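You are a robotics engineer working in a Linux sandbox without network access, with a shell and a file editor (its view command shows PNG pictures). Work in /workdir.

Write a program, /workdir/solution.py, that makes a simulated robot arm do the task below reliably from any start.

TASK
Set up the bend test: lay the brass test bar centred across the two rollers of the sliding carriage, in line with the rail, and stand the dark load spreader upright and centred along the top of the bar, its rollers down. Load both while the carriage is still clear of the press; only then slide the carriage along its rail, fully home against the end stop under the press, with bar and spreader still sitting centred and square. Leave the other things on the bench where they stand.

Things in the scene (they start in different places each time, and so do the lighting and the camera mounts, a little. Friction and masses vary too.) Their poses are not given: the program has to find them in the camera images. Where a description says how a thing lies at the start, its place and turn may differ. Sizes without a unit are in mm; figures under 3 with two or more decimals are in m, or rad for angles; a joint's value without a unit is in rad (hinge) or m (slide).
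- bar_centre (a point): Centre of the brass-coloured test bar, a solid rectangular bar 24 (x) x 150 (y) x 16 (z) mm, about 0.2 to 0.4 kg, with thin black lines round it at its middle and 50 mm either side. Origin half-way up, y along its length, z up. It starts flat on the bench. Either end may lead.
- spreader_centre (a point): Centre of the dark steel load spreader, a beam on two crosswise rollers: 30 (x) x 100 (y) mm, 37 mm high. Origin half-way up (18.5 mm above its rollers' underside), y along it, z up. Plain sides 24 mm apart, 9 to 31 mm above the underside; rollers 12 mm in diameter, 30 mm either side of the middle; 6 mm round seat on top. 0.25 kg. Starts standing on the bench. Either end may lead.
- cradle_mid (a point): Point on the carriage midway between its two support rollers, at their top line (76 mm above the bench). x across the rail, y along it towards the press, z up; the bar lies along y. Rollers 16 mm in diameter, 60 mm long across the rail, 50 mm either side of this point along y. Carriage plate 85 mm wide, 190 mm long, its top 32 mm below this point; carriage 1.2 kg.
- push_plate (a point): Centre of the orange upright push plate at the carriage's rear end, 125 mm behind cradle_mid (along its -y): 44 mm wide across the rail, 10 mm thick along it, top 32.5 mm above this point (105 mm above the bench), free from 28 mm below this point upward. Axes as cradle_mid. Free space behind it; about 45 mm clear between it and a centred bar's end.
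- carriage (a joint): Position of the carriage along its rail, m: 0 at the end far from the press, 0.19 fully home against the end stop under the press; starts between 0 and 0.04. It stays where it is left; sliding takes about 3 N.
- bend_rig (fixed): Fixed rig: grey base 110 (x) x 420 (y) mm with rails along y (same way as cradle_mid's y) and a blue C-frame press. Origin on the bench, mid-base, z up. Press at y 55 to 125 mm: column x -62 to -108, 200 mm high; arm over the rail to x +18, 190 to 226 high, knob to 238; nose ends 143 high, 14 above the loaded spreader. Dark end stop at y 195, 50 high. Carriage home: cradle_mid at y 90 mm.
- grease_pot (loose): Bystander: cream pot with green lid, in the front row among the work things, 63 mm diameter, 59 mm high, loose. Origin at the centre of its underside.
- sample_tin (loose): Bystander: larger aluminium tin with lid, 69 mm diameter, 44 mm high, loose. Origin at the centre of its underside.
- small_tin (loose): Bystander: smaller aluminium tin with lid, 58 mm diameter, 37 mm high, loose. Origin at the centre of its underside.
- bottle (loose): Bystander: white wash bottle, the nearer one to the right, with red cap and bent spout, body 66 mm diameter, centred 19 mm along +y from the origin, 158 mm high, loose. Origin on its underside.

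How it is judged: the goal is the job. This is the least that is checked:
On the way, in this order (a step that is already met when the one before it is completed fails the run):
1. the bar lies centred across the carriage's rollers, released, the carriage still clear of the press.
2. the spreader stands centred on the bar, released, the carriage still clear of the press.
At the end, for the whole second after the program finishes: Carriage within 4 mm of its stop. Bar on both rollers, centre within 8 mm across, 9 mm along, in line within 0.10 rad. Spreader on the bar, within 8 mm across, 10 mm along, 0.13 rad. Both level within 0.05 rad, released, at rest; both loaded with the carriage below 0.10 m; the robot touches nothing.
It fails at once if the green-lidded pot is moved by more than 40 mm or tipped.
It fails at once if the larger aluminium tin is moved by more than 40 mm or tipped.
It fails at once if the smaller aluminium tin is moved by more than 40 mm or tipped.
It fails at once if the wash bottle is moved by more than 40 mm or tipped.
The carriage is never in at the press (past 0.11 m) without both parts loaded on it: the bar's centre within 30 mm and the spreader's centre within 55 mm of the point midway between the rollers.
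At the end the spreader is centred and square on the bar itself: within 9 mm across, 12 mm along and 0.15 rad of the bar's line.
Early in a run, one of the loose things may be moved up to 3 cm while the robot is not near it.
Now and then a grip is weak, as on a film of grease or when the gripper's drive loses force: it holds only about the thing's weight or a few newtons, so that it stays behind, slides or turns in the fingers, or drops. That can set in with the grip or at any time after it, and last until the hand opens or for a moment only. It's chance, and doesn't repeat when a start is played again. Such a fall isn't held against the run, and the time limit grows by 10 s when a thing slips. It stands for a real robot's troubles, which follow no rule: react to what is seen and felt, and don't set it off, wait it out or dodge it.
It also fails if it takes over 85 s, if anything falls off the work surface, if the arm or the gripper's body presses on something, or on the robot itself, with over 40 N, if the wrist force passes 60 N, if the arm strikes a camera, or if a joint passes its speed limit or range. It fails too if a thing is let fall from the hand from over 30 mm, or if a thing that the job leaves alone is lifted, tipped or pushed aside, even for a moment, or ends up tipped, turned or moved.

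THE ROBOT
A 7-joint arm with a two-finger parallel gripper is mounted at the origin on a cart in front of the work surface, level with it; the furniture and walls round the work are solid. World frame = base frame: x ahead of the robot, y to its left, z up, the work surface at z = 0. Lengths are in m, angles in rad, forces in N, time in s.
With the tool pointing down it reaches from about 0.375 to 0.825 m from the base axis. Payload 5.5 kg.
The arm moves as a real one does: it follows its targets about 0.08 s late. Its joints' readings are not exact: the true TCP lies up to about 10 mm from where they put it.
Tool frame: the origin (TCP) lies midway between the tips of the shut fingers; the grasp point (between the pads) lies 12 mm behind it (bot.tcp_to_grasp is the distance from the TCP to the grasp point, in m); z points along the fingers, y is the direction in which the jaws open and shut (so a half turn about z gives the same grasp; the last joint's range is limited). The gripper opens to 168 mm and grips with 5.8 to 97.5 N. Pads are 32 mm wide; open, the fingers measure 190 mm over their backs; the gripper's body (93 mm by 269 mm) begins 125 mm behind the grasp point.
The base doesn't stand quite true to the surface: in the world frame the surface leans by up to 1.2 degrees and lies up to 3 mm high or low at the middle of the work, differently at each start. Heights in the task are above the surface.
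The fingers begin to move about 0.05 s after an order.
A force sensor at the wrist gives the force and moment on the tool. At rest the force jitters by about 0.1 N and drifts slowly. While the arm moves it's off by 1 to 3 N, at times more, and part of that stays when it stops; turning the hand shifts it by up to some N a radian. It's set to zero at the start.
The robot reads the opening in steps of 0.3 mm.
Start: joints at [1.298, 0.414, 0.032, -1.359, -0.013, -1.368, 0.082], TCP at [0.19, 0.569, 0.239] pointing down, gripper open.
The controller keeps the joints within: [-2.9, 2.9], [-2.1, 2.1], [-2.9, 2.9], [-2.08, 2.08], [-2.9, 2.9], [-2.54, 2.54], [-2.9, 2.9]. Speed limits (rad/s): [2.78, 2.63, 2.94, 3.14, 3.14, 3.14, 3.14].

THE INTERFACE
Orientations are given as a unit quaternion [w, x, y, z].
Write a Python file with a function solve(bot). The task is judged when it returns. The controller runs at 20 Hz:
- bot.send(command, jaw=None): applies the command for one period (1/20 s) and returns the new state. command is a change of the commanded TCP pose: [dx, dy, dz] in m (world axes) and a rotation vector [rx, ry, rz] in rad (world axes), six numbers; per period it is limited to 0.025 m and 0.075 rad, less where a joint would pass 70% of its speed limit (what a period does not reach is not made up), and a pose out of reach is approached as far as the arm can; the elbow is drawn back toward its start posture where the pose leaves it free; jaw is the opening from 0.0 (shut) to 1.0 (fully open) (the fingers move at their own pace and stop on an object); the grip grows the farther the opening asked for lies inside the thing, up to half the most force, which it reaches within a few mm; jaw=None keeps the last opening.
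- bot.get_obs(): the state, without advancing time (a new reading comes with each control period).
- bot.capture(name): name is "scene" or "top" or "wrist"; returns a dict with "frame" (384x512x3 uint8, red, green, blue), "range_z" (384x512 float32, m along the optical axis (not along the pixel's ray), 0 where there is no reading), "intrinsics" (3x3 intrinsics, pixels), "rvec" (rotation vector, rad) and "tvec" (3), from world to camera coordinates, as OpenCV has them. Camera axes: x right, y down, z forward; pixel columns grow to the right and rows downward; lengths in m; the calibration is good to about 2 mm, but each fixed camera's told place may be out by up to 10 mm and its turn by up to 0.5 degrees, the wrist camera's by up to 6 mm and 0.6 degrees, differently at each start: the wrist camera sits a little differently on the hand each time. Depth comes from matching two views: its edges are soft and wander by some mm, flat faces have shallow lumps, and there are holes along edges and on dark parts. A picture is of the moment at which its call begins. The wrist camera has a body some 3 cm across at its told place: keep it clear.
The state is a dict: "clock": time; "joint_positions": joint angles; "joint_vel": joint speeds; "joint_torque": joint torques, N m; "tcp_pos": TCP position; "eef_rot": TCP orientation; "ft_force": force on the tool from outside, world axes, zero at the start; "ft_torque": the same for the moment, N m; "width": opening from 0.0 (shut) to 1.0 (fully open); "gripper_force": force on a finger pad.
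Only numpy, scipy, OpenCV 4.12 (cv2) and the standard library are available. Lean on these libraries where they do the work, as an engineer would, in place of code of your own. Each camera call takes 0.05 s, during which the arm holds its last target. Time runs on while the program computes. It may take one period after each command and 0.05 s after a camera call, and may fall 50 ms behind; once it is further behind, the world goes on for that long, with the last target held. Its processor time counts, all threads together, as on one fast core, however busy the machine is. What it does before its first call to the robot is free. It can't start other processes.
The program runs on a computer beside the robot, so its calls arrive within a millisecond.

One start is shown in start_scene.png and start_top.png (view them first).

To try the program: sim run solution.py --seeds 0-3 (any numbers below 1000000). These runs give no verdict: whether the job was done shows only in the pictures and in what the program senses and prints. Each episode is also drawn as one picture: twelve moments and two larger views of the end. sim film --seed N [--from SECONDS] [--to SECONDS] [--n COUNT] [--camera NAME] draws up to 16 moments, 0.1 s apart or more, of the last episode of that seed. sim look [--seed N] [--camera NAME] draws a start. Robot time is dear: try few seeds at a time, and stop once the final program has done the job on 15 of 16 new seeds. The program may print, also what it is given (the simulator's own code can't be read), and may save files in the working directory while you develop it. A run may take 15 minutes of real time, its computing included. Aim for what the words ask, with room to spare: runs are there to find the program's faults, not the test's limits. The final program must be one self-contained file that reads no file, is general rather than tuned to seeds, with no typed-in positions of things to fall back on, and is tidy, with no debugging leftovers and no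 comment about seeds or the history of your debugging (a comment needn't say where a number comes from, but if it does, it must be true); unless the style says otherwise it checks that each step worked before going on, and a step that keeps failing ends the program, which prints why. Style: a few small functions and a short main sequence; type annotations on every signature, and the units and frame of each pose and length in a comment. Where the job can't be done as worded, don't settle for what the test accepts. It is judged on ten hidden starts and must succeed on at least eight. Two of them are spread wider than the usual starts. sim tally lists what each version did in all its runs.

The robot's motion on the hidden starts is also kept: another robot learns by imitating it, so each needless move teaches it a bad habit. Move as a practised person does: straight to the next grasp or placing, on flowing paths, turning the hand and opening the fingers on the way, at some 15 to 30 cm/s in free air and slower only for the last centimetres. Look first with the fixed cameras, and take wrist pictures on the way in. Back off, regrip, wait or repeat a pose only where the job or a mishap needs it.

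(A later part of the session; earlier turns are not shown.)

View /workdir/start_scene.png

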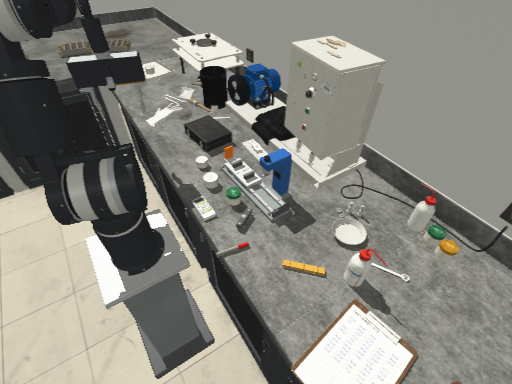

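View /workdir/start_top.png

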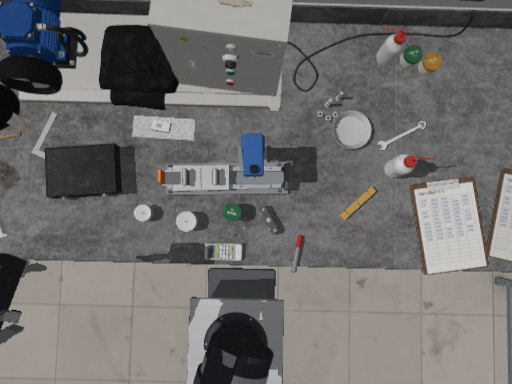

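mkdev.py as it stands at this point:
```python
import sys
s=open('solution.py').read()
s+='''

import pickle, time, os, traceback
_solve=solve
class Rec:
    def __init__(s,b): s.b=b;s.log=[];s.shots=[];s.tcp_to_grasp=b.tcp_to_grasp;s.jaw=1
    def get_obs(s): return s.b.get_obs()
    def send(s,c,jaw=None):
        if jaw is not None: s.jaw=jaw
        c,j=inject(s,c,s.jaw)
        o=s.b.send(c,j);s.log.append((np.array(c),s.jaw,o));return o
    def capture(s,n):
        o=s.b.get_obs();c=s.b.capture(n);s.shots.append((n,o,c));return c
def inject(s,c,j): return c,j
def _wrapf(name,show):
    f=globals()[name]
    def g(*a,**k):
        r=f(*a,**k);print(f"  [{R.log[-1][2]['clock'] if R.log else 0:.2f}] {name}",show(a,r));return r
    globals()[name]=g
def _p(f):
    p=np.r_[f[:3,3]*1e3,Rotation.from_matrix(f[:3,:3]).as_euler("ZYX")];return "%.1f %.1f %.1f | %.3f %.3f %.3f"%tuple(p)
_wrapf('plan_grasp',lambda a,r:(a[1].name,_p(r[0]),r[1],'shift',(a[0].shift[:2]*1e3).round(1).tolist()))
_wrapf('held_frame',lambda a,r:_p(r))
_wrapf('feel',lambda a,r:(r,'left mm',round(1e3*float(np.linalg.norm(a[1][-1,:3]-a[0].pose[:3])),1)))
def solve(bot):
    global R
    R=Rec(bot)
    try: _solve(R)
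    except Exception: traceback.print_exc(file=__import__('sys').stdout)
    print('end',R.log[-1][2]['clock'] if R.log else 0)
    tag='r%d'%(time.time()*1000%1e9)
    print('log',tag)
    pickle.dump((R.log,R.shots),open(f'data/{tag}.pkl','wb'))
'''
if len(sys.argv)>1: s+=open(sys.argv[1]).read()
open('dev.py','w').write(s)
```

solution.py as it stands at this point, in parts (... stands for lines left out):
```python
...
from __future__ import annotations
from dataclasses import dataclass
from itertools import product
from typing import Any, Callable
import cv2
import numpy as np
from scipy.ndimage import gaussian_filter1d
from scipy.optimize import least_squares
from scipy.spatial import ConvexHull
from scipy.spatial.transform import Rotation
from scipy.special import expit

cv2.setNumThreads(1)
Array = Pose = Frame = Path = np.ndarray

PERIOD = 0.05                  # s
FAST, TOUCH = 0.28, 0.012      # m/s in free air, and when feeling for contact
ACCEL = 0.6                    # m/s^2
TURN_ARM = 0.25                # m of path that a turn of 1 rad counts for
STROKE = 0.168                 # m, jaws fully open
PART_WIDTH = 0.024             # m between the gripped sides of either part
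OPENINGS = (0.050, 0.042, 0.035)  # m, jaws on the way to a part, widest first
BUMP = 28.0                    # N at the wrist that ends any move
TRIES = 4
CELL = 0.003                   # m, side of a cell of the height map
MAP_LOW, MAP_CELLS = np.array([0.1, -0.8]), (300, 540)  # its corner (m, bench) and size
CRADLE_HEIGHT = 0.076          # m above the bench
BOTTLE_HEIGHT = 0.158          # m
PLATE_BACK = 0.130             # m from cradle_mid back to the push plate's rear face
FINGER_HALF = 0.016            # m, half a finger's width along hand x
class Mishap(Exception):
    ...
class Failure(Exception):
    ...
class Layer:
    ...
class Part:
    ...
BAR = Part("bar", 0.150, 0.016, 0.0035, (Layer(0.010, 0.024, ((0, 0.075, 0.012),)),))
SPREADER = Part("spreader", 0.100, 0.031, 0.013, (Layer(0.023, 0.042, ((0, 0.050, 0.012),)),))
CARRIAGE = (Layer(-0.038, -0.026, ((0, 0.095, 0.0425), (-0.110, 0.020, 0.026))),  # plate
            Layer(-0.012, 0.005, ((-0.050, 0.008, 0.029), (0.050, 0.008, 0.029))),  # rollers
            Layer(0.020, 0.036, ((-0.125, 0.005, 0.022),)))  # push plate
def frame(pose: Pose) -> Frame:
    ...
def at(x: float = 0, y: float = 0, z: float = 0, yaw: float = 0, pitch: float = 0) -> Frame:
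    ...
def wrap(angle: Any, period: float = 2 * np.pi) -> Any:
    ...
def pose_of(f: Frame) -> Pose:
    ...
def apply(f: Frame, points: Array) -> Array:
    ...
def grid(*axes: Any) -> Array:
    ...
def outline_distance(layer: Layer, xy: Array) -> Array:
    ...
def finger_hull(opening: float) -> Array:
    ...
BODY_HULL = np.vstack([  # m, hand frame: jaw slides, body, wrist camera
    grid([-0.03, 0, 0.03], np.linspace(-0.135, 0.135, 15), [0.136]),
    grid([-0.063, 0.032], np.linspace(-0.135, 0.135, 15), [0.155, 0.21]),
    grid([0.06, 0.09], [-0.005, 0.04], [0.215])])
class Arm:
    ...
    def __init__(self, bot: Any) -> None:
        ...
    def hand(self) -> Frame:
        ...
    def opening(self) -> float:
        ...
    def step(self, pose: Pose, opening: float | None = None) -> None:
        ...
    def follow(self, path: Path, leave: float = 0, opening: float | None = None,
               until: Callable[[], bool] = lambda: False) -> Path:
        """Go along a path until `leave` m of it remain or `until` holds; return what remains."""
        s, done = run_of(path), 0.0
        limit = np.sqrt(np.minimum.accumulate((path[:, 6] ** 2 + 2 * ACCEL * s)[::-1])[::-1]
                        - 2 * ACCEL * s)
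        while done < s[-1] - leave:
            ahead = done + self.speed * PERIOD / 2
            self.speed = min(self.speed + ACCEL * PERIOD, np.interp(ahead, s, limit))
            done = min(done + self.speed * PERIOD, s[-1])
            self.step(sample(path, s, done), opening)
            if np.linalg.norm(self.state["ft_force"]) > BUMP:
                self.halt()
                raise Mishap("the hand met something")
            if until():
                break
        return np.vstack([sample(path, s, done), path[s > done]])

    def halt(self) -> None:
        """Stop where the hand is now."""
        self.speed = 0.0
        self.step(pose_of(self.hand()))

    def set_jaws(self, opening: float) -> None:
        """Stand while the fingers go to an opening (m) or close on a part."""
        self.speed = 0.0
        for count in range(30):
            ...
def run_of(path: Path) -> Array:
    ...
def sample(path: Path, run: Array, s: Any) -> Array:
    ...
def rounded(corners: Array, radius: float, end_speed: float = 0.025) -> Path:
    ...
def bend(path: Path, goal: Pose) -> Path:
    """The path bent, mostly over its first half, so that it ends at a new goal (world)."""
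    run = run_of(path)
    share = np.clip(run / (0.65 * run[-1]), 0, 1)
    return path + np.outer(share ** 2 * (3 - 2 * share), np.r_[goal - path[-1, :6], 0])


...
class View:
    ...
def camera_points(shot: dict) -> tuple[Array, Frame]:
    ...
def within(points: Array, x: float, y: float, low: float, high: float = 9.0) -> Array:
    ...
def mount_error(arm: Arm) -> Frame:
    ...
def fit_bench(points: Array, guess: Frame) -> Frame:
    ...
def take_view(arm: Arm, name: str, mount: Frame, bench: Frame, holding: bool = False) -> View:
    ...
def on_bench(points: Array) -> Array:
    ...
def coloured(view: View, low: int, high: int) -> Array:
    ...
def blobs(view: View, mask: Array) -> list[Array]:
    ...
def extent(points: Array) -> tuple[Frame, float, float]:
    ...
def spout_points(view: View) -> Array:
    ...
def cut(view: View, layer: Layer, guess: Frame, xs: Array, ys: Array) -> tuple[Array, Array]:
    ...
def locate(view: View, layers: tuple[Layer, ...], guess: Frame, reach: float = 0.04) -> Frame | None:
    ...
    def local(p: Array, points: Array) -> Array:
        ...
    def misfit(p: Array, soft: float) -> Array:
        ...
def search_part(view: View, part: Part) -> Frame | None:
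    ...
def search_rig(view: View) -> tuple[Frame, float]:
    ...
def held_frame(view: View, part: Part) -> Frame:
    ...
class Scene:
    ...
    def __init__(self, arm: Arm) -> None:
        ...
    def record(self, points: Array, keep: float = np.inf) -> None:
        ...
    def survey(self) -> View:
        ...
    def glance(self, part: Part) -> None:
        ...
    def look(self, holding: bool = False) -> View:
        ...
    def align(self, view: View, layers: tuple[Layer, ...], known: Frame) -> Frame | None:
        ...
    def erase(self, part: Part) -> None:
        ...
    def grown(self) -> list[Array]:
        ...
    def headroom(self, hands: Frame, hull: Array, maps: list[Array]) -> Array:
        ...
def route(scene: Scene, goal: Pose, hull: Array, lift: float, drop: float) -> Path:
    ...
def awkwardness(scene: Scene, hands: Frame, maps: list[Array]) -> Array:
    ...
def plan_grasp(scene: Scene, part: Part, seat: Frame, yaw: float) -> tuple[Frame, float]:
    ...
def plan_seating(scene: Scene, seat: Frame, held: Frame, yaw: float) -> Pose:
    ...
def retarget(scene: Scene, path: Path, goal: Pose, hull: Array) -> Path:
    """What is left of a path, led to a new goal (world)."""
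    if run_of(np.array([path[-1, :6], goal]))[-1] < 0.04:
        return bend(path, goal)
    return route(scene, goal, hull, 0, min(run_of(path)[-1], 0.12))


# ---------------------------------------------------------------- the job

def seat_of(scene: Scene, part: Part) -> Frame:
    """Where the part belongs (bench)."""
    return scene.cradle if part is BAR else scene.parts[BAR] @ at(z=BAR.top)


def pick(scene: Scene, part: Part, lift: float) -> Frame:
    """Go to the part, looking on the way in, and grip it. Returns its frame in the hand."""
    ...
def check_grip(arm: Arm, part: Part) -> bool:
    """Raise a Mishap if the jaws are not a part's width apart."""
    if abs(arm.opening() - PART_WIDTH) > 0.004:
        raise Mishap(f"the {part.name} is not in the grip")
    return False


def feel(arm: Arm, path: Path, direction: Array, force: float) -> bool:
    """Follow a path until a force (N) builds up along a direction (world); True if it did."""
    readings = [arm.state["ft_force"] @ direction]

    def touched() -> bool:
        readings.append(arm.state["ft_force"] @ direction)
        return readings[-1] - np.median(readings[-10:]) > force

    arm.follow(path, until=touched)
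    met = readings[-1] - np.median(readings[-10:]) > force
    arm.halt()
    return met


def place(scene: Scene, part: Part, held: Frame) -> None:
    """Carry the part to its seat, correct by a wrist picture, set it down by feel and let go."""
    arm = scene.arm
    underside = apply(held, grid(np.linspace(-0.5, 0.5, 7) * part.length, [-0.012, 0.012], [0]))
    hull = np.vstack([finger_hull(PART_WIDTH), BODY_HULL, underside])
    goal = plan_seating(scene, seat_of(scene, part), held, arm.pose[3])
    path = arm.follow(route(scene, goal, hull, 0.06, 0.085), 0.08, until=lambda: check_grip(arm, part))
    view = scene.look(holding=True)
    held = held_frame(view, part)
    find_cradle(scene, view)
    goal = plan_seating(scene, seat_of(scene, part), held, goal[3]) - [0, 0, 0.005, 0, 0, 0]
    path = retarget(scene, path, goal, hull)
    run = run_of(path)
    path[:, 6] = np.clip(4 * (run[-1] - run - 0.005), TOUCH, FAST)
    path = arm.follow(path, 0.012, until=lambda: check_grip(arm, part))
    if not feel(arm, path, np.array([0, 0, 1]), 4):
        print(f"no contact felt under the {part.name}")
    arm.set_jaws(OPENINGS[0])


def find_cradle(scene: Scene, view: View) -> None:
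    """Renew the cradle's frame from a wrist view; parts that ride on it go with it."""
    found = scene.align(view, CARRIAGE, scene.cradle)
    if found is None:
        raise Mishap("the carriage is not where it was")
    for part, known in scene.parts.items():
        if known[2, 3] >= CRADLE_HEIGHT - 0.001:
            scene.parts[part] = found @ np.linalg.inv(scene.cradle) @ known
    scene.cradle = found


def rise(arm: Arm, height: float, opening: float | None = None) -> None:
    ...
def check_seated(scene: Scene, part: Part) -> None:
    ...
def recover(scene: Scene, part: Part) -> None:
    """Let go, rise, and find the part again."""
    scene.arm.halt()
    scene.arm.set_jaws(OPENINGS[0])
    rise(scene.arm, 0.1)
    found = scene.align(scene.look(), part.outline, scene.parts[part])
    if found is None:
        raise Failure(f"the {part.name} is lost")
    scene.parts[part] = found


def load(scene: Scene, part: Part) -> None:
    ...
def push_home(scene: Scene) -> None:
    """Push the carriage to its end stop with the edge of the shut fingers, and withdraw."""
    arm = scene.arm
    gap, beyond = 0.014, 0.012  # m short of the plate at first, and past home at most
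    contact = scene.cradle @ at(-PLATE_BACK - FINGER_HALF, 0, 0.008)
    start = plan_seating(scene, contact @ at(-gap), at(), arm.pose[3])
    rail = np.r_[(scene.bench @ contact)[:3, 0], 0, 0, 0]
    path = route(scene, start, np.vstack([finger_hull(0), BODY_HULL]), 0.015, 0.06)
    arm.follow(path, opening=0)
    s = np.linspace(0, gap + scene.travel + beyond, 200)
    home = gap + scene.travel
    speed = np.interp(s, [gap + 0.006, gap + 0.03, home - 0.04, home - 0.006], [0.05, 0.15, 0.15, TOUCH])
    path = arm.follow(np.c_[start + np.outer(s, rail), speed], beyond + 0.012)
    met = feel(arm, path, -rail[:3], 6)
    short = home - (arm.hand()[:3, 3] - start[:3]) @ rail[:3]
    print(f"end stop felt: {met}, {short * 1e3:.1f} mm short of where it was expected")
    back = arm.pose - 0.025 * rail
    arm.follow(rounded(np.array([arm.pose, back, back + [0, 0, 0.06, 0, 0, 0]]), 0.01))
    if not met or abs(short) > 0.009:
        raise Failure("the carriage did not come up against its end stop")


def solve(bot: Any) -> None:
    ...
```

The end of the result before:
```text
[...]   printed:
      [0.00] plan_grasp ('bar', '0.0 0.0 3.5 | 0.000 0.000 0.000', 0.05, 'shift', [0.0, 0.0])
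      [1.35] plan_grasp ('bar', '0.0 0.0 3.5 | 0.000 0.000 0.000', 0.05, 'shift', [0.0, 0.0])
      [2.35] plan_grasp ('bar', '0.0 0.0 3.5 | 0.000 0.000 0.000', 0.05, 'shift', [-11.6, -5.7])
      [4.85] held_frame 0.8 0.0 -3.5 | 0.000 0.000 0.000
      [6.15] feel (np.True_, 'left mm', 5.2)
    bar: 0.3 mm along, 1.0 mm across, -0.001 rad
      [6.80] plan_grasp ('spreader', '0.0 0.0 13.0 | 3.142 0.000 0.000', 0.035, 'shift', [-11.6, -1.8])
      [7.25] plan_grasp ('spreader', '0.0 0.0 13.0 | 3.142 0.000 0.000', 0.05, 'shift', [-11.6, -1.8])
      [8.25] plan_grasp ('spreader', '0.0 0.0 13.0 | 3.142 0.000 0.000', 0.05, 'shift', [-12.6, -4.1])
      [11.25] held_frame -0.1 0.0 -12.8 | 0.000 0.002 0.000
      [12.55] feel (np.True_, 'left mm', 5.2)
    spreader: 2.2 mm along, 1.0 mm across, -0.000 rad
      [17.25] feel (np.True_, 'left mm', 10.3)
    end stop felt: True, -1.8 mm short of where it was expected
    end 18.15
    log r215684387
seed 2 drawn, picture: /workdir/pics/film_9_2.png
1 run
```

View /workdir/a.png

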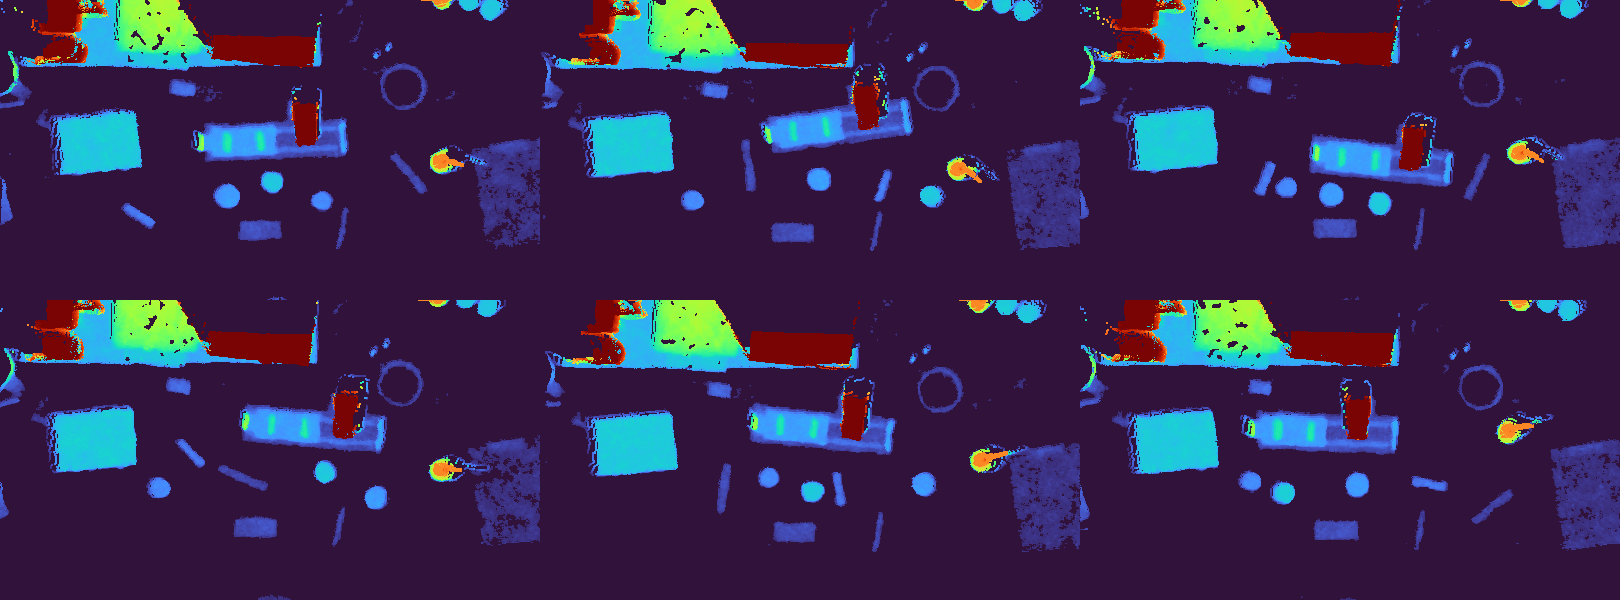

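```bash
cd /workdir; cat > tr.py <<'E'
import pickle,sys,numpy as np,cv2
np.set_printoptions(precision=1,suppress=True,linewidth=170)
log,shots=pickle.load(open(f'data/{sys.argv[1]}.pkl','rb'))
rng=[tuple(map(float,a.split('-'))) for a in sys.argv[2:]]
for c,j,o in log:
    if any(a<=o['clock']<=b for a,b in rng): print('%.2f'%o['clock'],c[:3]*1e3,o['tcp_pos']*1e3,'F',o['ft_force'],'T',o['ft_torque']*100,'w %.1f g %.1f j %.2f'%(o['width']*168,o['gripper_force'],j))
ims=[cv2.putText(c['frame'][...,::-1].copy(),'%.2f'%o['clock'],(5,20),0,.6,(0,255,255),2) for n,o,c in shots[2:] if n=='wrist']
while len(ims)%3: ims.append(ims[0]*0)
cv2.imwrite('a.png',np.vstack([np.hstack(ims[i:i+3]) for i in range(0,len(ims),3)]))
E
python3 tr.py r215684387 3.0-3.9 5.6-6.5 12.2-12.8 14.3-15.0 16.7-17.5
```

View /workdir/pics/film_9_2.png

View /workdir/a.png

```text
3.00 [ 0.  -0.  -3.9] [454.4  81.1  20.2] F [ 0.5 -0.4 -0.2] T [-0.3 -0.4 -0.4] w 50.2 g 0.0 j 0.30
3.05 [ 0.  -0.  -3.2] [454.6  81.5  15.8] F [ 0.2 -0.9 -0.2] T [-0.3 -0.3 -0. ] w 50.2 g 0.0 j 0.30
3.10 [ 0.  -0.  -2.7] [454.6  81.8  12.1] F [ 0.2  0.3 -0.7] T [0.7 0.4 0.7] w 50.2 g 0.0 j 0.30
3.15 [ 0.  -0.  -2.3] [454.5  82.1   8.8] F [ 0.5 -0.2  0.1] T [ 0.3  0.7 -0.2] w 50.2 g 0.0 j 0.30
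3.20 [ 0.  -0.  -1.9] [454.3  82.3   6.1] F [-0.3 -0.3 -0.1] T [-0.4  0.5 -0.6] w 50.2 g 0.0 j 0.30
3.25 [ 0.   0.  -1.6] [454.2  82.4   3.8] F [-0.3 -0.2 -0.2] T [ 0.2  0.9 -0.2] w 50.2 g 0.0 j 0.30
3.30 [ 0.   0.  -1.4] [454.1  82.4   1.9] F [ 0.2 -0.6 -0.1] T [-0.4  1.2 -0.3] w 50.2 g 0.0 j 0.30
3.35 [ 0.   0.  -0.1] [454.   82.4   0.4] F [ 0.6 -0.5 -0. ] T [ 0.1 -1.1  0.1] w 50.2 g 0.0 j 0.30
3.40 [0. 0. 0.] [453.7  82.4  -0.6] F [-0.  -0.2 -0.4] T [-0.5  1.1 -0.1] w 50.2 g 0.0 j 0.00
3.45 [0. 0. 0.] [453.6  82.4  -0.9] F [-0.2 -0.2 -0.4] T [-1.2  1.8 -0.2] w 45.2 g 0.0 j 0.00
3.50 [0. 0. 0.] [453.6  82.4  -0.9] F [ 0.1 -0.1 -0.2] T [-1.3  1.6 -0.1] w 36.5 g 0.0 j 0.00
3.55 [0. 0. 0.] [453.6  82.4  -0.9] F [ 0.2 -0.2 -0. ] T [-0.4  0.3 -0.3] w 26.3 g 0.0 j 0.00
3.60 [0. 0. 0.] [453.7  82.4  -0.9] F [-0.  -0.3 -0. ] T [-5.5  4.   0.1] w 23.8 g 48.7 j 0.00
3.65 [0. 0. 0.] [453.7  82.4  -0.9] F [ 0.  -0.3  0.3] T [-5.5  4.8  0.1] w 23.8 g 48.7 j 0.00
3.70 [ 0.  -0.   1.5] [453.7  82.4  -0.9] F [-0.  -0.3  0.3] T [-4.6  4.8 -0.1] w 23.8 g 48.7 j 0.00
3.75 [ 0.1 -0.1  3. ] [453.7  82.4  -0.9] F [ 0.  -0.5 -2.3] T [-11.1   2.8   0. ] w 23.8 g 48.7 j 0.00
3.80 [ 0.1 -0.1  4.5] [453.1  82.5  -0.3] F [ 2.2  0.3 -4.1] T [ -2.5 -27.8  -0.2] w 23.8 g 48.7 j 0.00
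3.85 [ 0.2 -0.2  6. ] [450.5  82.6   1.9] F [-1.5  0.5 -4.7] T [ 4.4 14.3 -0.1] w 23.8 g 48.7 j 0.00
3.90 [ 0.3 -0.3  7.5] [449.1  82.3   6.6] F [-1.7  0.7 -5.5] T [ 1.6 18.4  0.4] w 23.8 g 48.7 j 0.00
5.60 [ 0.  -0.  -1.1] [609.  -47.   79.9] F [-0.2  0.7 -3.2] T [-1.3  1.1 -0.2] w 23.8 g 48.7 j 0.00
5.65 [ 0.  -0.  -0.9] [609.  -47.4  78.5] F [-0.1  0.2 -3.7] T [-2.7  0.8 -0. ] w 23.8 g 48.7 j 0.00
5.70 [ 0.  -0.  -0.8] [608.9 -47.7  77.3] F [ 0.3 -0.  -3.3] T [-2.3  1.  -0.5] w 23.8 g 48.7 j 0.00
5.75 [ 0.  -0.  -0.7] [608.9 -47.9  76.3] F [ 0.3 -0.3 -3.4] T [-1.7  0.5 -0.3] w 23.8 g 48.7 j 0.00
5.80 [ 0.  -0.  -0.6] [608.9 -48.1  75.5] F [ 0.2 -0.1 -3.3] T [-1.6  1.   0. ] w 23.8 g 48.7 j 0.00
5.85 [ 0.  -0.  -0.6] [608.9 -48.1  74.9] F [-0.2 -0.4 -3.1] T [-1.5  0.5 -0.2] w 23.8 g 48.7 j 0.00
5.90 [ 0.  -0.  -0.6] [608.9 -48.2  74.2] F [ 0.2 -0.3 -3.1] T [-1.6  0.6  0. ] w 23.8 g 48.7 j 0.00
5.95 [ 0.  -0.  -0.6] [608.9 -48.2  73.6] F [-0.2  0.  -3.3] T [-0.9  0.5  0. ] w 23.8 g 48.7 j 0.00
6.00 [ 0.  -0.  -0.6] [608.9 -48.3  73. ] F [-0.  -0.1 -3.3] T [-1.2  0.3  0.1] w 23.8 g 48.7 j 0.00
6.05 [ 0.  -0.  -0.6] [608.9 -48.3  72.4] F [-0.4  0.2 -2.7] T [-1.1  1.1  0.4] w 23.8 g 48.7 j 0.00
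6.10 [ 0.  -0.  -0.6] [608.9 -48.3  71.8] F [-1.3  1.4  9.6] T [32.9 29.4  0.8] w 23.8 g 48.7 j 0.00
6.15 [0.2 0.3 1.6] [608.9 -48.4  71.6] F [-6.7  2.9 31.4] T [ 81.3 183.6   1.6] w 23.8 g 48.8 j 0.00
6.20 [0. 0. 0.] [609.  -48.5  71.6] F [-8.4  3.1 42. ] T [ 91.8 236.4   3.5] w 23.8 g 48.8 j 0.30
6.25 [0. 0. 0.] [609.1 -48.4  71.3] F [ 1.8 -0.5  2.4] T [ -2.1 -20.8  -0.2] w 28.5 g 0.0 j 0.30
6.30 [0. 0. 0.] [609.  -48.2  71. ] F [0.3 0.  1.1] T [0.3 0.4 0.1] w 37.5 g 0.0 j 0.30
6.35 [0. 0. 0.] [608.9 -48.1  70.7] F [0.3 0.5 0.6] T [-0.6 -3.5 -0.4] w 45.5 g 0.0 j 0.30
6.40 [0. 0. 0.] [608.7 -48.1  70.4] F [-0.1 -0.2  0.1] T [-0.4 -1.3 -0.1] w 48.3 g 0.0 j 0.30
6.45 [0.  0.  1.5] [608.5 -48.1  70.2] F [-0.1 -0.1 -0.4] T [-1.3  3.4  0.2] w 49.5 g 0.0 j 0.30
6.50 [0. 0. 3.] [608.8 -48.1  70.6] F [ 0.1 -0.3 -0.7] T [-0.8 -0.2 -0.2] w 49.8 g 0.0 j 0.30
12.20 [ 0.  -0.  -0.6] [610.2 -48.1 100.6] F [ 0.2 -0.2 -2.3] T [-1.2  1.3  0.7] w 23.8 g 48.7 j 0.00
12.25 [ 0.  -0.  -0.6] [610.2 -48.1  99.9] F [ 0.4 -0.1 -2.5] T [-1.3  0.5 -0.9] w 23.8 g 48.7 j 0.00
12.30 [ 0.  -0.  -0.6] [610.2 -48.2  99.3] F [ 0.2 -0.1 -2.3] T [-1.2  0.6 -0.1] w 23.8 g 48.7 j 0.00
12.35 [ 0.  -0.  -0.6] [610.2 -48.3  98.6] F [ 0.2 -0.  -2.2] T [-2.   0.4 -0.4] w 23.8 g 48.7 j 0.00
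12.40 [ 0.  -0.  -0.6] [610.1 -48.4  98. ] F [ 0.1  0.2 -2.1] T [-2.1  0.6 -0.3] w 23.8 g 48.7 j 0.00
12.45 [ 0.  -0.  -0.6] [610.1 -48.4  97.3] F [ 0.2 -0.1 -2.3] T [-1.1  0.4  1.1] w 23.8 g 48.7 j 0.00
12.50 [ 0.  -0.  -0.6] [610.1 -48.5  96.8] F [-1.5  1.6 15.4] T [61.5 47.5  1.4] w 23.8 g 48.7 j 0.00
12.55 [ 0.2 -0.5  1.7] [610.1 -48.6  96.7] F [-2.5  1.8 23.4] T [68.4 73.5  1.9] w 23.8 g 48.7 j 0.00
12.60 [0. 0. 0.] [610.1 -48.5  96.7] F [-2.2  0.7 23.4] T [32.2 63.   1. ] w 23.8 g 48.7 j 0.30
12.65 [0. 0. 0.] [610.  -48.3  96.6] F [ 1.2 -0.2  1.9] T [ -0.5 -13.1  -0.7] w 28.5 g 0.0 j 0.30
12.70 [0. 0. 0.] [610.  -48.2  96.6] F [ 0.4 -0.4  1.2] T [-2.2 -3.6  0.6] w 37.5 g 0.0 j 0.30
12.75 [0. 0. 0.] [610.  -48.2  96.6] F [ 0.4 -0.1  0.5] T [-1.4 -2.6  0.1] w 45.5 g 0.0 j 0.30
12.80 [0. 0. 0.] [610.  -48.2  96.6] F [0.2 0.1 0.3] T [-2.1 -1.1 -0.3] w 48.3 g 0.0 j 0.30
14.30 [ 0.   0.1 -2.4] [624.  111.5  88. ] F [ 0.5  0.4 -0.6] T [-3.  -1.2 -0.1] w 0.3 g 0.0 j 0.00
14.35 [ 0.   0.1 -2. ] [624.4 111.2  85.9] F [ 0.  -0.3 -0.4] T [-3.2 -0.8 -0.1] w 0.3 g 0.0 j 0.00
14.40 [ 0.   0.1 -1.7] [624.7 111.2  84.1] F [ 0.3 -0.6 -0.5] T [-3.  -0.5 -0.3] w 0.3 g 0.0 j 0.00
14.45 [ 0.   0.  -1.4] [624.8 111.2  82.4] F [ 0.1 -0.1  0.1] T [-1.9  0.   0.1] w 0.3 g 0.0 j 0.00
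14.50 [ 0.   0.  -0.5] [624.8 111.4  81. ] F [ 0.2 -0.2 -0.3] T [-1.  -0.4 -0.2] w 0.3 g 0.0 j 0.00
14.55 [-0.2 -2.5 -0. ] [624.6 111.5  79.8] F [-0.4  0.8 -0.8] T [6.4 0.9 0.6] w 0.3 g 0.0 j 0.00
14.60 [-0.2 -2.5 -0. ] [624.4 110.9  79.3] F [-0.1  0.7  0.1] T [ 3.8 -0.4  0.3] w 0.3 g 0.0 j 0.00
14.65 [-0.2 -2.5 -0. ] [623.9 109.8  78.8] F [-0.2  1.4  0.3] T [8.1 1.2 0.3] w 0.3 g 0.0 j 0.00
14.70 [-0.2 -2.5 -0. ] [623.3 107.9  78.2] F [0.3 0.8 0.7] T [4.5 0.2 0.3] w 0.3 g 0.0 j 0.00
14.75 [-0.2 -2.5 -0. ] [622.6 105.4  77.5] F [0.2 0.4 0.5] T [ 3.   1.2 -0.2] w 0.3 g 0.0 j 0.00
14.80 [-0.2 -2.5 -0. ] [622.1 102.5  77. ] F [-0.5  0.2 -0.1] T [-0.2  0.5  0.7] w 0.3 g 0.0 j 0.00
14.85 [-0.2 -2.5 -0. ] [621.8  99.3  76.8] F [-0.   0.2 -0.9] T [-2.1  0.3  0.3] w 0.3 g 0.0 j 0.00
14.90 [-0.2 -2.5 -0. ] [621.7  96.3  76.9] F [ 0.1 -0.1  0.1] T [-2.8 -0.2 -0.1] w 0.3 g 0.0 j 0.00
14.95 [-0.3 -2.7 -0. ] [621.6  94.   77.2] F [-1.1  2.2 -2.4] T [71.2 11.5  1.5] w 0.3 g 1.3 j 0.00
15.00 [-0.3 -3.3 -0.1] [621.5  91.4  77.5] F [-1.   3.2 -2.6] T [85.1 16.   1.6] w 0.3 g 1.5 j 0.00
16.70 [-0.1 -0.6 -0. ] [607.3 -61.7  77. ] F [ 1.8  2.6 -1.8] T [ 66.  -52.7   4.6] w 0.3 g 1.3 j 0.00
16.75 [-0.1 -0.6 -0. ] [607.3 -62.4  77. ] F [ 1.8  2.4 -1.5] T [ 66.  -52.5   4.7] w 0.3 g 1.3 j 0.00
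16.80 [-0.1 -0.6 -0. ] [607.2 -63.   77. ] F [ 1.8  2.3 -1.8] T [ 65.5 -53.2   3.7] w 0.3 g 1.3 j 0.00
16.85 [-0.1 -0.6 -0. ] [607.1 -63.7  77. ] F [ 2.2  2.2 -1.7] T [ 65.1 -54.5   4.7] w 0.3 g 1.3 j 0.00
16.90 [-0.1 -0.6 -0. ] [607.1 -64.3  77. ] F [ 2.   2.2 -0.9] T [ 65.1 -55.5   4.3] w 0.3 g 1.3 j 0.00
16.95 [-0.1 -0.6 -0. ] [607. -65.  77.] F [ 2.4  2.3 -1.5] T [ 64.7 -56.4   4.6] w 0.3 g 1.3 j 0.00
17.00 [-0.1 -0.6 -0. ] [606.9 -65.6  76.9] F [3.  2.  0.6] T [ 60.2 -70.4   4.9] w 0.3 g 1.3 j 0.00
17.05 [-0.1 -0.6 -0. ] [606.8 -66.2  76.8] F [1.7 2.6 2.4] T [ 60.2 -43.5   4. ] w 0.3 g 1.3 j 0.00
17.10 [-0.1 -0.6 -0. ] [606.6 -66.9  76.7] F [1.7 3.  2.3] T [ 60.2 -39.2   3.4] w 0.3 g 1.3 j 0.00
17.15 [-0.1 -0.6 -0. ] [606.5 -67.5  76.5] F [1.1 2.6 2.2] T [ 60.5 -37.6   3.4] w 0.3 g 1.3 j 0.00
17.20 [-0.1 -0.6 -0. ] [606.4 -67.6  76.4] F [ 3.   9.5 10.3] T [242.1 -88.6  10.7] w 0.3 g 5.1 j 0.00
17.25 [0.1 1.5 0.7] [606.4 -67.6  76.3] F [ 4.1 11.4 13.4] T [ 283.4 -116.2   13.2] w 0.3 g 5.9 j 0.00
17.30 [0.1 1.5 0. ] [606.4 -67.5  76.3] F [4.5 6.4 5.4] T [ 158.  -124.6   10.4] w 0.3 g 3.4 j 0.00
17.35 [0.3 3.  0.1] [606.4 -67.5  76.3] F [4.7 6.5 5.4] T [ 159.9 -125.1   10.6] w 0.3 g 3.4 j 0.00
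17.40 [0.4 4.5 0.3] [606.3 -67.1  76.2] F [-0.  -1.7 -0.5] T [-21.8   1.4  -0.5] w 0.3 g 0.0 j 0.00
17.45 [0.6 5.9 0.8] [606.5 -64.9  76.2] F [-0.3 -1.8 -1.2] T [-22.4   6.9  -0.1] w 0.3 g 0.0 j 0.00
17.50 [0.6 6.4 3.5] [607.  -60.5  76.2] F [ 0.8 -2.1 -1.3] T [-17.7  -7.   -0.4] w 0.3 g 0.0 j 0.00
```

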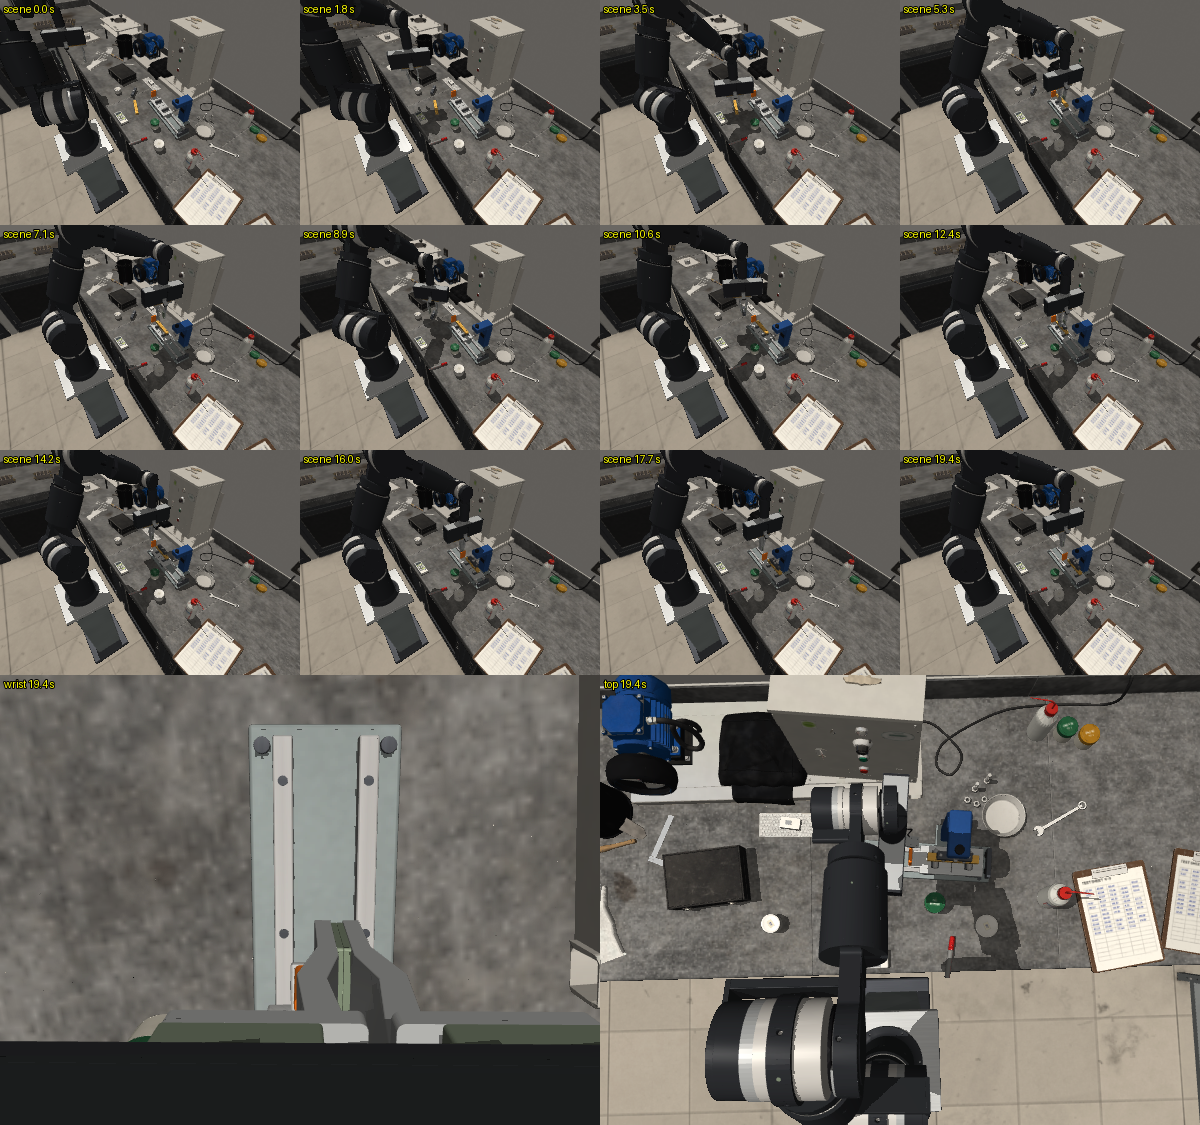

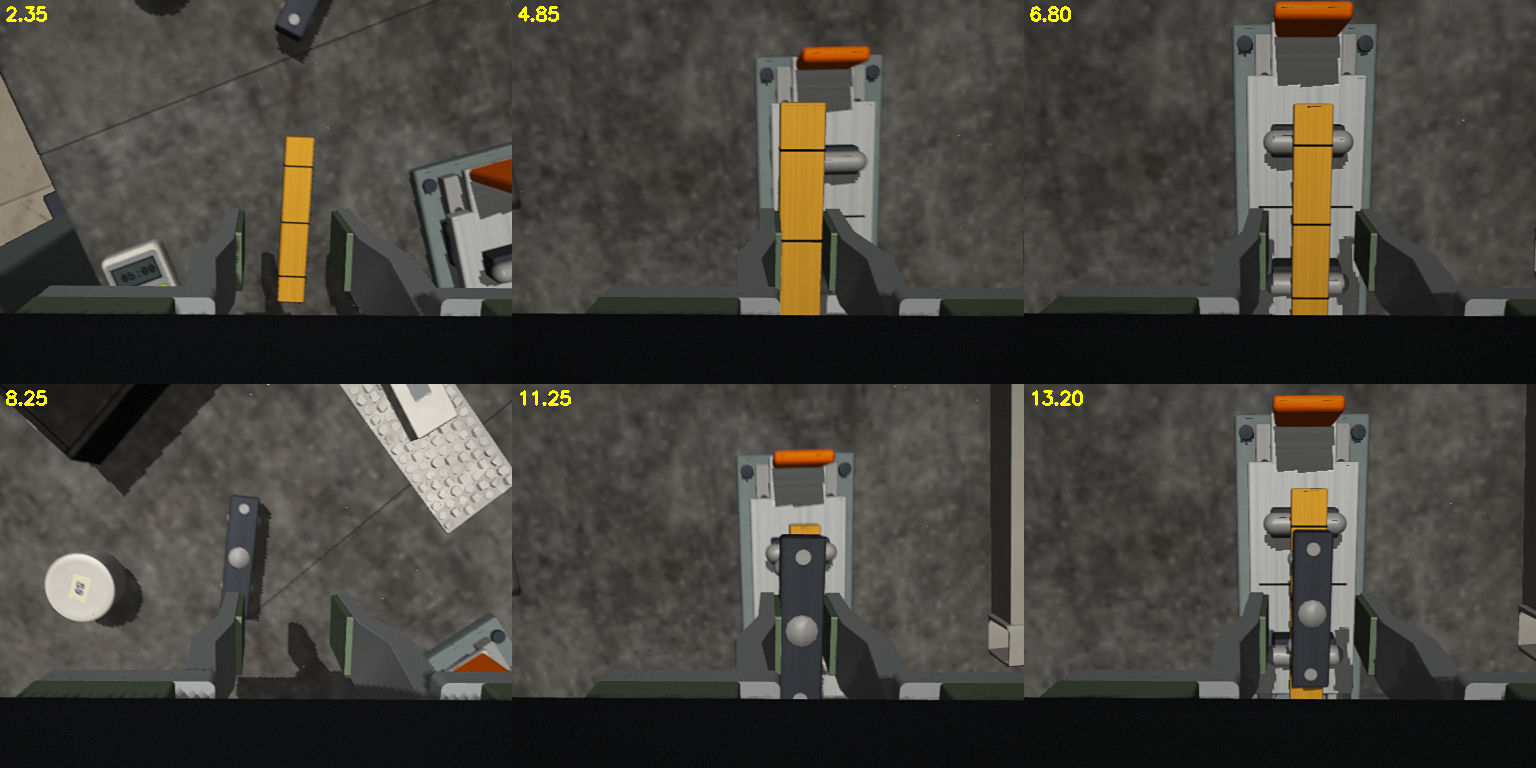

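```bash
cd /workdir; cat > ed.py <<'E'
s=open('solution.py').read()
def rep(a,b):
    global s
    assert s.count(a)==1,a
    s=s.replace(a,b)
def between(a,b,new):
    global s
    i=s.index(a);j=s.index(b,i);s=s[:i]+new+s[j:]
def save(): open('solution.py','w').write(s)
E
python3 - <<'E'
from ed import *
rep("FAST, TOUCH = 0.28, 0.012 ","FAST, TOUCH = 0.28, 0.008 ")
rep('''            if np.linalg.norm(self.state["ft_force"]) > BUMP:
                self.halt()
                raise Mishap("the hand met something")
            if until():
                break
''','''            if until():
                break
            if np.linalg.norm(self.state["ft_force"]) > BUMP:
                self.halt()
                raise Mishap("the hand met something")
''')
rep('''    def halt(self) -> None:
        """Stop where the hand is now."""
        self.speed = 0.0
        self.step(pose_of(self.hand()))''','''    def halt(self, opening: float | None = None) -> None:
        """Stop where the hand is now, and start the jaws towards an opening (m) if one is given."""
        self.speed = 0.0
        self.step(pose_of(self.hand()), opening)''')
between('def feel(','def place(','''def feel(arm: Arm, path: Path, direction: Array, force: float) -> bool:
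    """Follow a path until a force (N) builds up along a direction (world); True if it did."""
    readings = [arm.state["ft_force"] @ direction]

    def touched() -> bool:
        readings.append(arm.state["ft_force"] @ direction)
        return readings[-1] - np.median(readings) > force

    arm.follow(path, until=touched)
    return touched()


''')
between('''    goal = plan_seating(scene, seat_of(scene, part), held, goal[3])''','def find_cradle','''    overshoot = 0.003  # m
    goal = plan_seating(scene, seat_of(scene, part), held, goal[3]) - [0, 0, overshoot, 0, 0, 0]
    path = retarget(scene, path, goal, hull)
    run = run_of(path)
    path[:, 6] = np.clip(4.5 * (run[-1] - run - overshoot), TOUCH, FAST)
    path = arm.follow(path, overshoot + 0.005, until=lambda: check_grip(arm, part))
    if not feel(arm, path, np.array([0, 0, 1]), 2):
        print(f"no contact felt under the {part.name}")
    arm.halt(OPENINGS[0])
    arm.set_jaws(OPENINGS[0])


''')
rep("[0.05, 0.15, 0.15, TOUCH])","[0.05, 0.15, 0.15, 0.015])")
rep("    short = home -","    arm.halt()\n    short = home -")
between('''    if run_of(np.array([path[-1, :6], goal]))[-1] < 0.04:''','''

# ---------------------------------------------------------------- the job''','''    if run_of(np.array([path[-1, :6], goal]))[-1] < 0.04:
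        bent = bend(path, goal)
        run = run_of(bent)
        ahead = frame(sample(bent, run, np.linspace(0, run[-1] - 0.025, 25)))
        if scene.headroom(ahead, hull, scene.grown()[1:2]).min() > 0:
            return bent
    return route(scene, goal, hull, 0, min(run_of(path)[-1], 0.12))
''')
rep("(0.65 * run[-1])","(0.6 * run[-1])")
save()
E
sed -i "s/^def solve(bot):/_wrapf('route',lambda a,r:(round(float(run_of(r)[-1]),2),round(float(r[:,2].max()),2)))\ndef solve(bot):/" mkdev.py; python3 mkdev.py; sim run dev.py --seeds 3-8
```

```text
seed 3: ran (22.85 s)
  peaks (forces smoothed over 0.04 s; joint_speed as a share of its limit): {'wrist_N': 21.24, 'joint_speed': 0.3}
  printed:
      [0.00] plan_grasp ('bar', '-10.7 -0.0 8.2 | 3.142 0.300 0.000', 0.05, 'shift', [0.0, 0.0])
      [0.00] route (1.2, 0.26)
      [3.25] plan_grasp ('bar', '-10.7 -0.0 8.2 | 3.142 0.300 0.000', 0.05, 'shift', [0.0, 0.0])
      [4.20] plan_grasp ('bar', '-21.4 -0.0 8.2 | 3.142 0.300 0.000', 0.05, 'shift', [0.0, 0.0])
      [5.55] route (0.78, 0.25)
      [8.30] held_frame -15.8 0.0 -12.7 | 0.000 -0.301 0.000
      [9.50] feel (np.True_, 'left mm', 2.3)
    bar: 0.0 mm along, -0.5 mm across, 0.007 rad
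      [10.15] plan_grasp ('spreader', '0.0 0.0 13.0 | 0.000 0.000 0.000', 0.05, 'shift', [-4.6, 4.2])
      [10.15] route (0.53, 0.16)
      [10.80] plan_grasp ('spreader', '0.0 0.0 13.0 | 0.000 0.000 0.000', 0.05, 'shift', [-4.6, 4.2])
      [11.75] plan_grasp ('spreader', '0.0 0.0 13.0 | 0.000 0.000 0.000', 0.05, 'shift', [-2.3, 2.5])
      [13.00] route (0.55, 0.17)
      [14.90] held_frame 0.5 0.0 -13.1 | 0.000 0.000 0.000
      [16.10] feel (np.True_, 'left mm', 2.0)
    spreader: 1.9 mm along, 0.2 mm across, 0.013 rad
      [16.75] route (0.21, 0.16)
      [20.60] feel (np.True_, 'left mm', 10.1)
    end stop felt: True, -0.3 mm short of where it was expected
    end 21.55
    log r215811695
seed 4: ran (22.25 s)
  peaks (forces smoothed over 0.04 s; joint_speed as a share of its limit): {'wrist_N': 28.56, 'joint_speed': 0.35}
  printed:
      [0.00] plan_grasp ('bar', '0.0 0.0 3.5 | 3.142 0.000 0.000', 0.05, 'shift', [0.0, 0.0])
      [0.00] route (0.65, 0.24)
      [1.30] plan_grasp ('bar', '0.0 0.0 3.5 | 3.142 0.000 0.000', 0.05, 'shift', [0.0, 0.0])
      [2.25] plan_grasp ('bar', '0.0 0.0 3.5 | 3.142 0.000 0.000', 0.05, 'shift', [1.9, -7.1])
      [3.50] route (0.79, 0.28)
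      [6.30] held_frame 1.0 0.0 -3.0 | 0.000 0.001 0.000
      [7.40] feel (np.True_, 'left mm', 2.9)
    bar: -0.5 mm along, 0.2 mm across, 0.008 rad
      [8.05] plan_grasp ('spreader', '0.0 0.0 13.0 | 3.142 0.000 0.000', 0.042, 'shift', [3.3, -2.0])
      [8.05] route (0.81, 0.29)
      [9.70] plan_grasp ('spreader', '0.0 0.0 13.0 | 3.142 0.000 0.000', 0.042, 'shift', [3.3, -2.0])
      [10.65] plan_grasp ('spreader', '0.0 0.0 13.0 | 3.142 0.000 0.000', 0.042, 'shift', [1.8, -1.5])
      [11.85] route (0.7, 0.29)
      [14.30] held_frame 1.2 0.0 -13.2 | 0.000 0.002 0.000
      [15.55] feel (np.True_, 'left mm', 1.7)
    spreader: 0.4 mm along, -0.3 mm across, 0.009 rad
      [16.20] route (0.21, 0.16)
      [20.00] feel (np.True_, 'left mm', 8.9)
    end stop felt: True, -0.6 mm short of where it was expected
    end 20.95
    log r215816350
seed 5: ran (11.35 s)
  peaks (forces smoothed over 0.04 s; joint_speed as a share of its limit): {'wrist_N': 12.39, 'joint_speed': 0.3}
  printed:
      [0.00] plan_grasp ('bar', '0.0 0.0 3.5 | 3.142 0.000 0.000', 0.05, 'shift', [0.0, 0.0])
      [0.00] route (1.31, 0.24)
      [3.65] plan_grasp ('bar', '0.0 0.0 3.5 | 3.142 0.000 0.000', 0.05, 'shift', [0.0, 0.0])
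      [4.65] plan_grasp ('bar', '0.0 0.0 3.5 | 3.142 0.000 0.000', 0.05, 'shift', [-0.7, 2.9])
      [5.90] route (0.89, 0.26)
      [9.00] held_frame 1.6 0.0 -1.8 | 0.000 -0.001 0.000
    the carriage is not where it was
    stopped: the bar is lost
    end 10.0
    log r215788362
seed 6: ran (11.95 s)
  peaks (forces smoothed over 0.04 s; joint_speed as a share of its limit): {'wrist_N': 20.99, 'joint_speed': 0.7}
  printed:
      [0.00] plan_grasp ('bar', '0.0 0.0 10.5 | 0.000 -0.450 0.000', 0.05, 'shift', [0.0, 0.0])
      [0.00] route (1.13, 0.24)
      [3.00] plan_grasp ('bar', '21.4 0.0 10.5 | 0.000 0.450 0.000', 0.05, 'shift', [0.0, 0.0])
      [3.00] route (0.43, 0.17)
      [4.20] plan_grasp ('bar', '0.0 0.0 8.2 | 0.000 -0.300 0.000', 0.05, 'shift', [0.0, 0.0])
      [4.20] route (0.29, 0.13)
      [6.05] route (1.01, 0.26)
      [9.60] held_frame 2.9 0.0 -9.3 | 0.000 0.293 0.000
    the carriage is not where it was
    stopped: the bar is lost
    end 10.6
    log r215792747
seed 7: ran (23.1 s)
  peaks (forces smoothed over 0.04 s; joint_speed as a share of its limit): {'wrist_N': 28.99, 'joint_speed': 0.34}
  printed:
      [0.00] plan_grasp ('bar', '0.0 0.0 3.5 | 3.142 0.000 0.000', 0.05, 'shift', [0.0, 0.0])
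      [0.00] route (0.69, 0.24)
      [1.45] plan_grasp ('bar', '0.0 0.0 3.5 | 3.142 0.000 0.000', 0.05, 'shift', [0.0, 0.0])
      [2.35] plan_grasp ('bar', '0.0 0.0 3.5 | 3.142 0.000 0.000', 0.05, 'shift', [-6.7, -5.6])
      [3.65] route (0.51, 0.15)
      [5.40] held_frame 1.9 0.0 -2.7 | 0.000 0.000 0.000
      [6.40] feel (np.True_, 'left mm', 3.8)
    bar: -0.6 mm along, -0.6 mm across, 0.009 rad
      [7.05] plan_grasp ('spreader', '7.1 0.0 13.0 | 3.142 0.000 0.000', 0.05, 'shift', [-7.6, -1.6])
      [7.05] route (1.0, 0.26)
      [9.35] plan_grasp ('spreader', '21.4 0.0 13.0 | 3.142 0.000 0.000', 0.042, 'shift', [-7.6, -1.6])
      [10.35] plan_grasp ('spreader', '7.1 0.0 15.4 | 3.142 -0.150 0.000', 0.05, 'shift', [15.5, 15.6])
      [10.35] route (0.15, 0.11)
      [11.70] route (0.95, 0.28)
      [15.05] held_frame 5.1 0.0 -16.1 | 0.000 0.150 0.000
      [16.30] feel (np.True_, 'left mm', 2.2)
    spreader: 0.5 mm along, -0.2 mm across, 0.004 rad
      [16.95] route (0.22, 0.16)
      [20.85] feel (np.True_, 'left mm', 9.5)
    end stop felt: True, -0.1 mm short of where it was expected
    end 21.8
    log r215849467
seed 8: ran (22.6 s)
  peaks (forces smoothed over 0.04 s; joint_speed as a share of its limit): {'wrist_N': 24.92, 'joint_speed': 0.27}
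  printed:
      [0.00] plan_grasp ('bar', '0.0 0.0 3.5 | 0.000 0.000 0.000', 0.05, 'shift', [0.0, 0.0])
      [0.00] route (1.01, 0.24)
      [2.60] plan_grasp ('bar', '0.0 0.0 3.5 | 0.000 0.000 0.000', 0.05, 'shift', [0.0, 0.0])
      [3.55] plan_grasp ('bar', '0.0 0.0 3.5 | 0.000 0.000 0.000', 0.05, 'shift', [-1.7, 7.9])
      [4.85] route (0.62, 0.26)
      [7.00] held_frame 0.0 0.0 -3.0 | 0.000 0.002 0.000
      [8.25] feel (np.True_, 'left mm', 1.8)
    bar: -1.6 mm along, 0.8 mm across, -0.003 rad
      [8.90] plan_grasp ('spreader', '0.0 0.0 13.0 | 3.142 0.000 0.000', 0.05, 'shift', [-3.7, 3.4])
      [8.90] route (0.68, 0.25)
      [10.10] plan_grasp ('spreader', '0.0 0.0 13.0 | 3.142 0.000 0.000', 0.05, 'shift', [-3.7, 3.4])
      [11.05] plan_grasp ('spreader', '0.0 0.0 13.0 | 3.142 0.000 0.000', 0.05, 'shift', [-3.6, 6.6])
      [12.30] route (0.71, 0.26)
      [14.80] held_frame 1.3 0.0 -13.2 | 0.000 0.001 0.000
      [16.00] feel (np.True_, 'left mm', 1.9)
    spreader: 0.8 mm along, 0.8 mm across, -0.005 rad
      [16.65] route (0.21, 0.15)
      [20.35] feel (np.True_, 'left mm', 9.3)
    end stop felt: True, -1.0 mm short of where it was expected
    end 21.3
    log r215860238
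seed 3 drawn, picture: /workdir/pics/film_15_3.png
seed 4 drawn, picture: /workdir/pics/film_15_4.png
seed 5 drawn, picture: /workdir/pics/film_15_5.png
seed 6 drawn, picture: /workdir/pics/film_15_6.png
seed 7 drawn, picture: /workdir/pics/film_15_7.png
seed 8 drawn, picture: /workdir/pics/film_15_8.png
6 run
```

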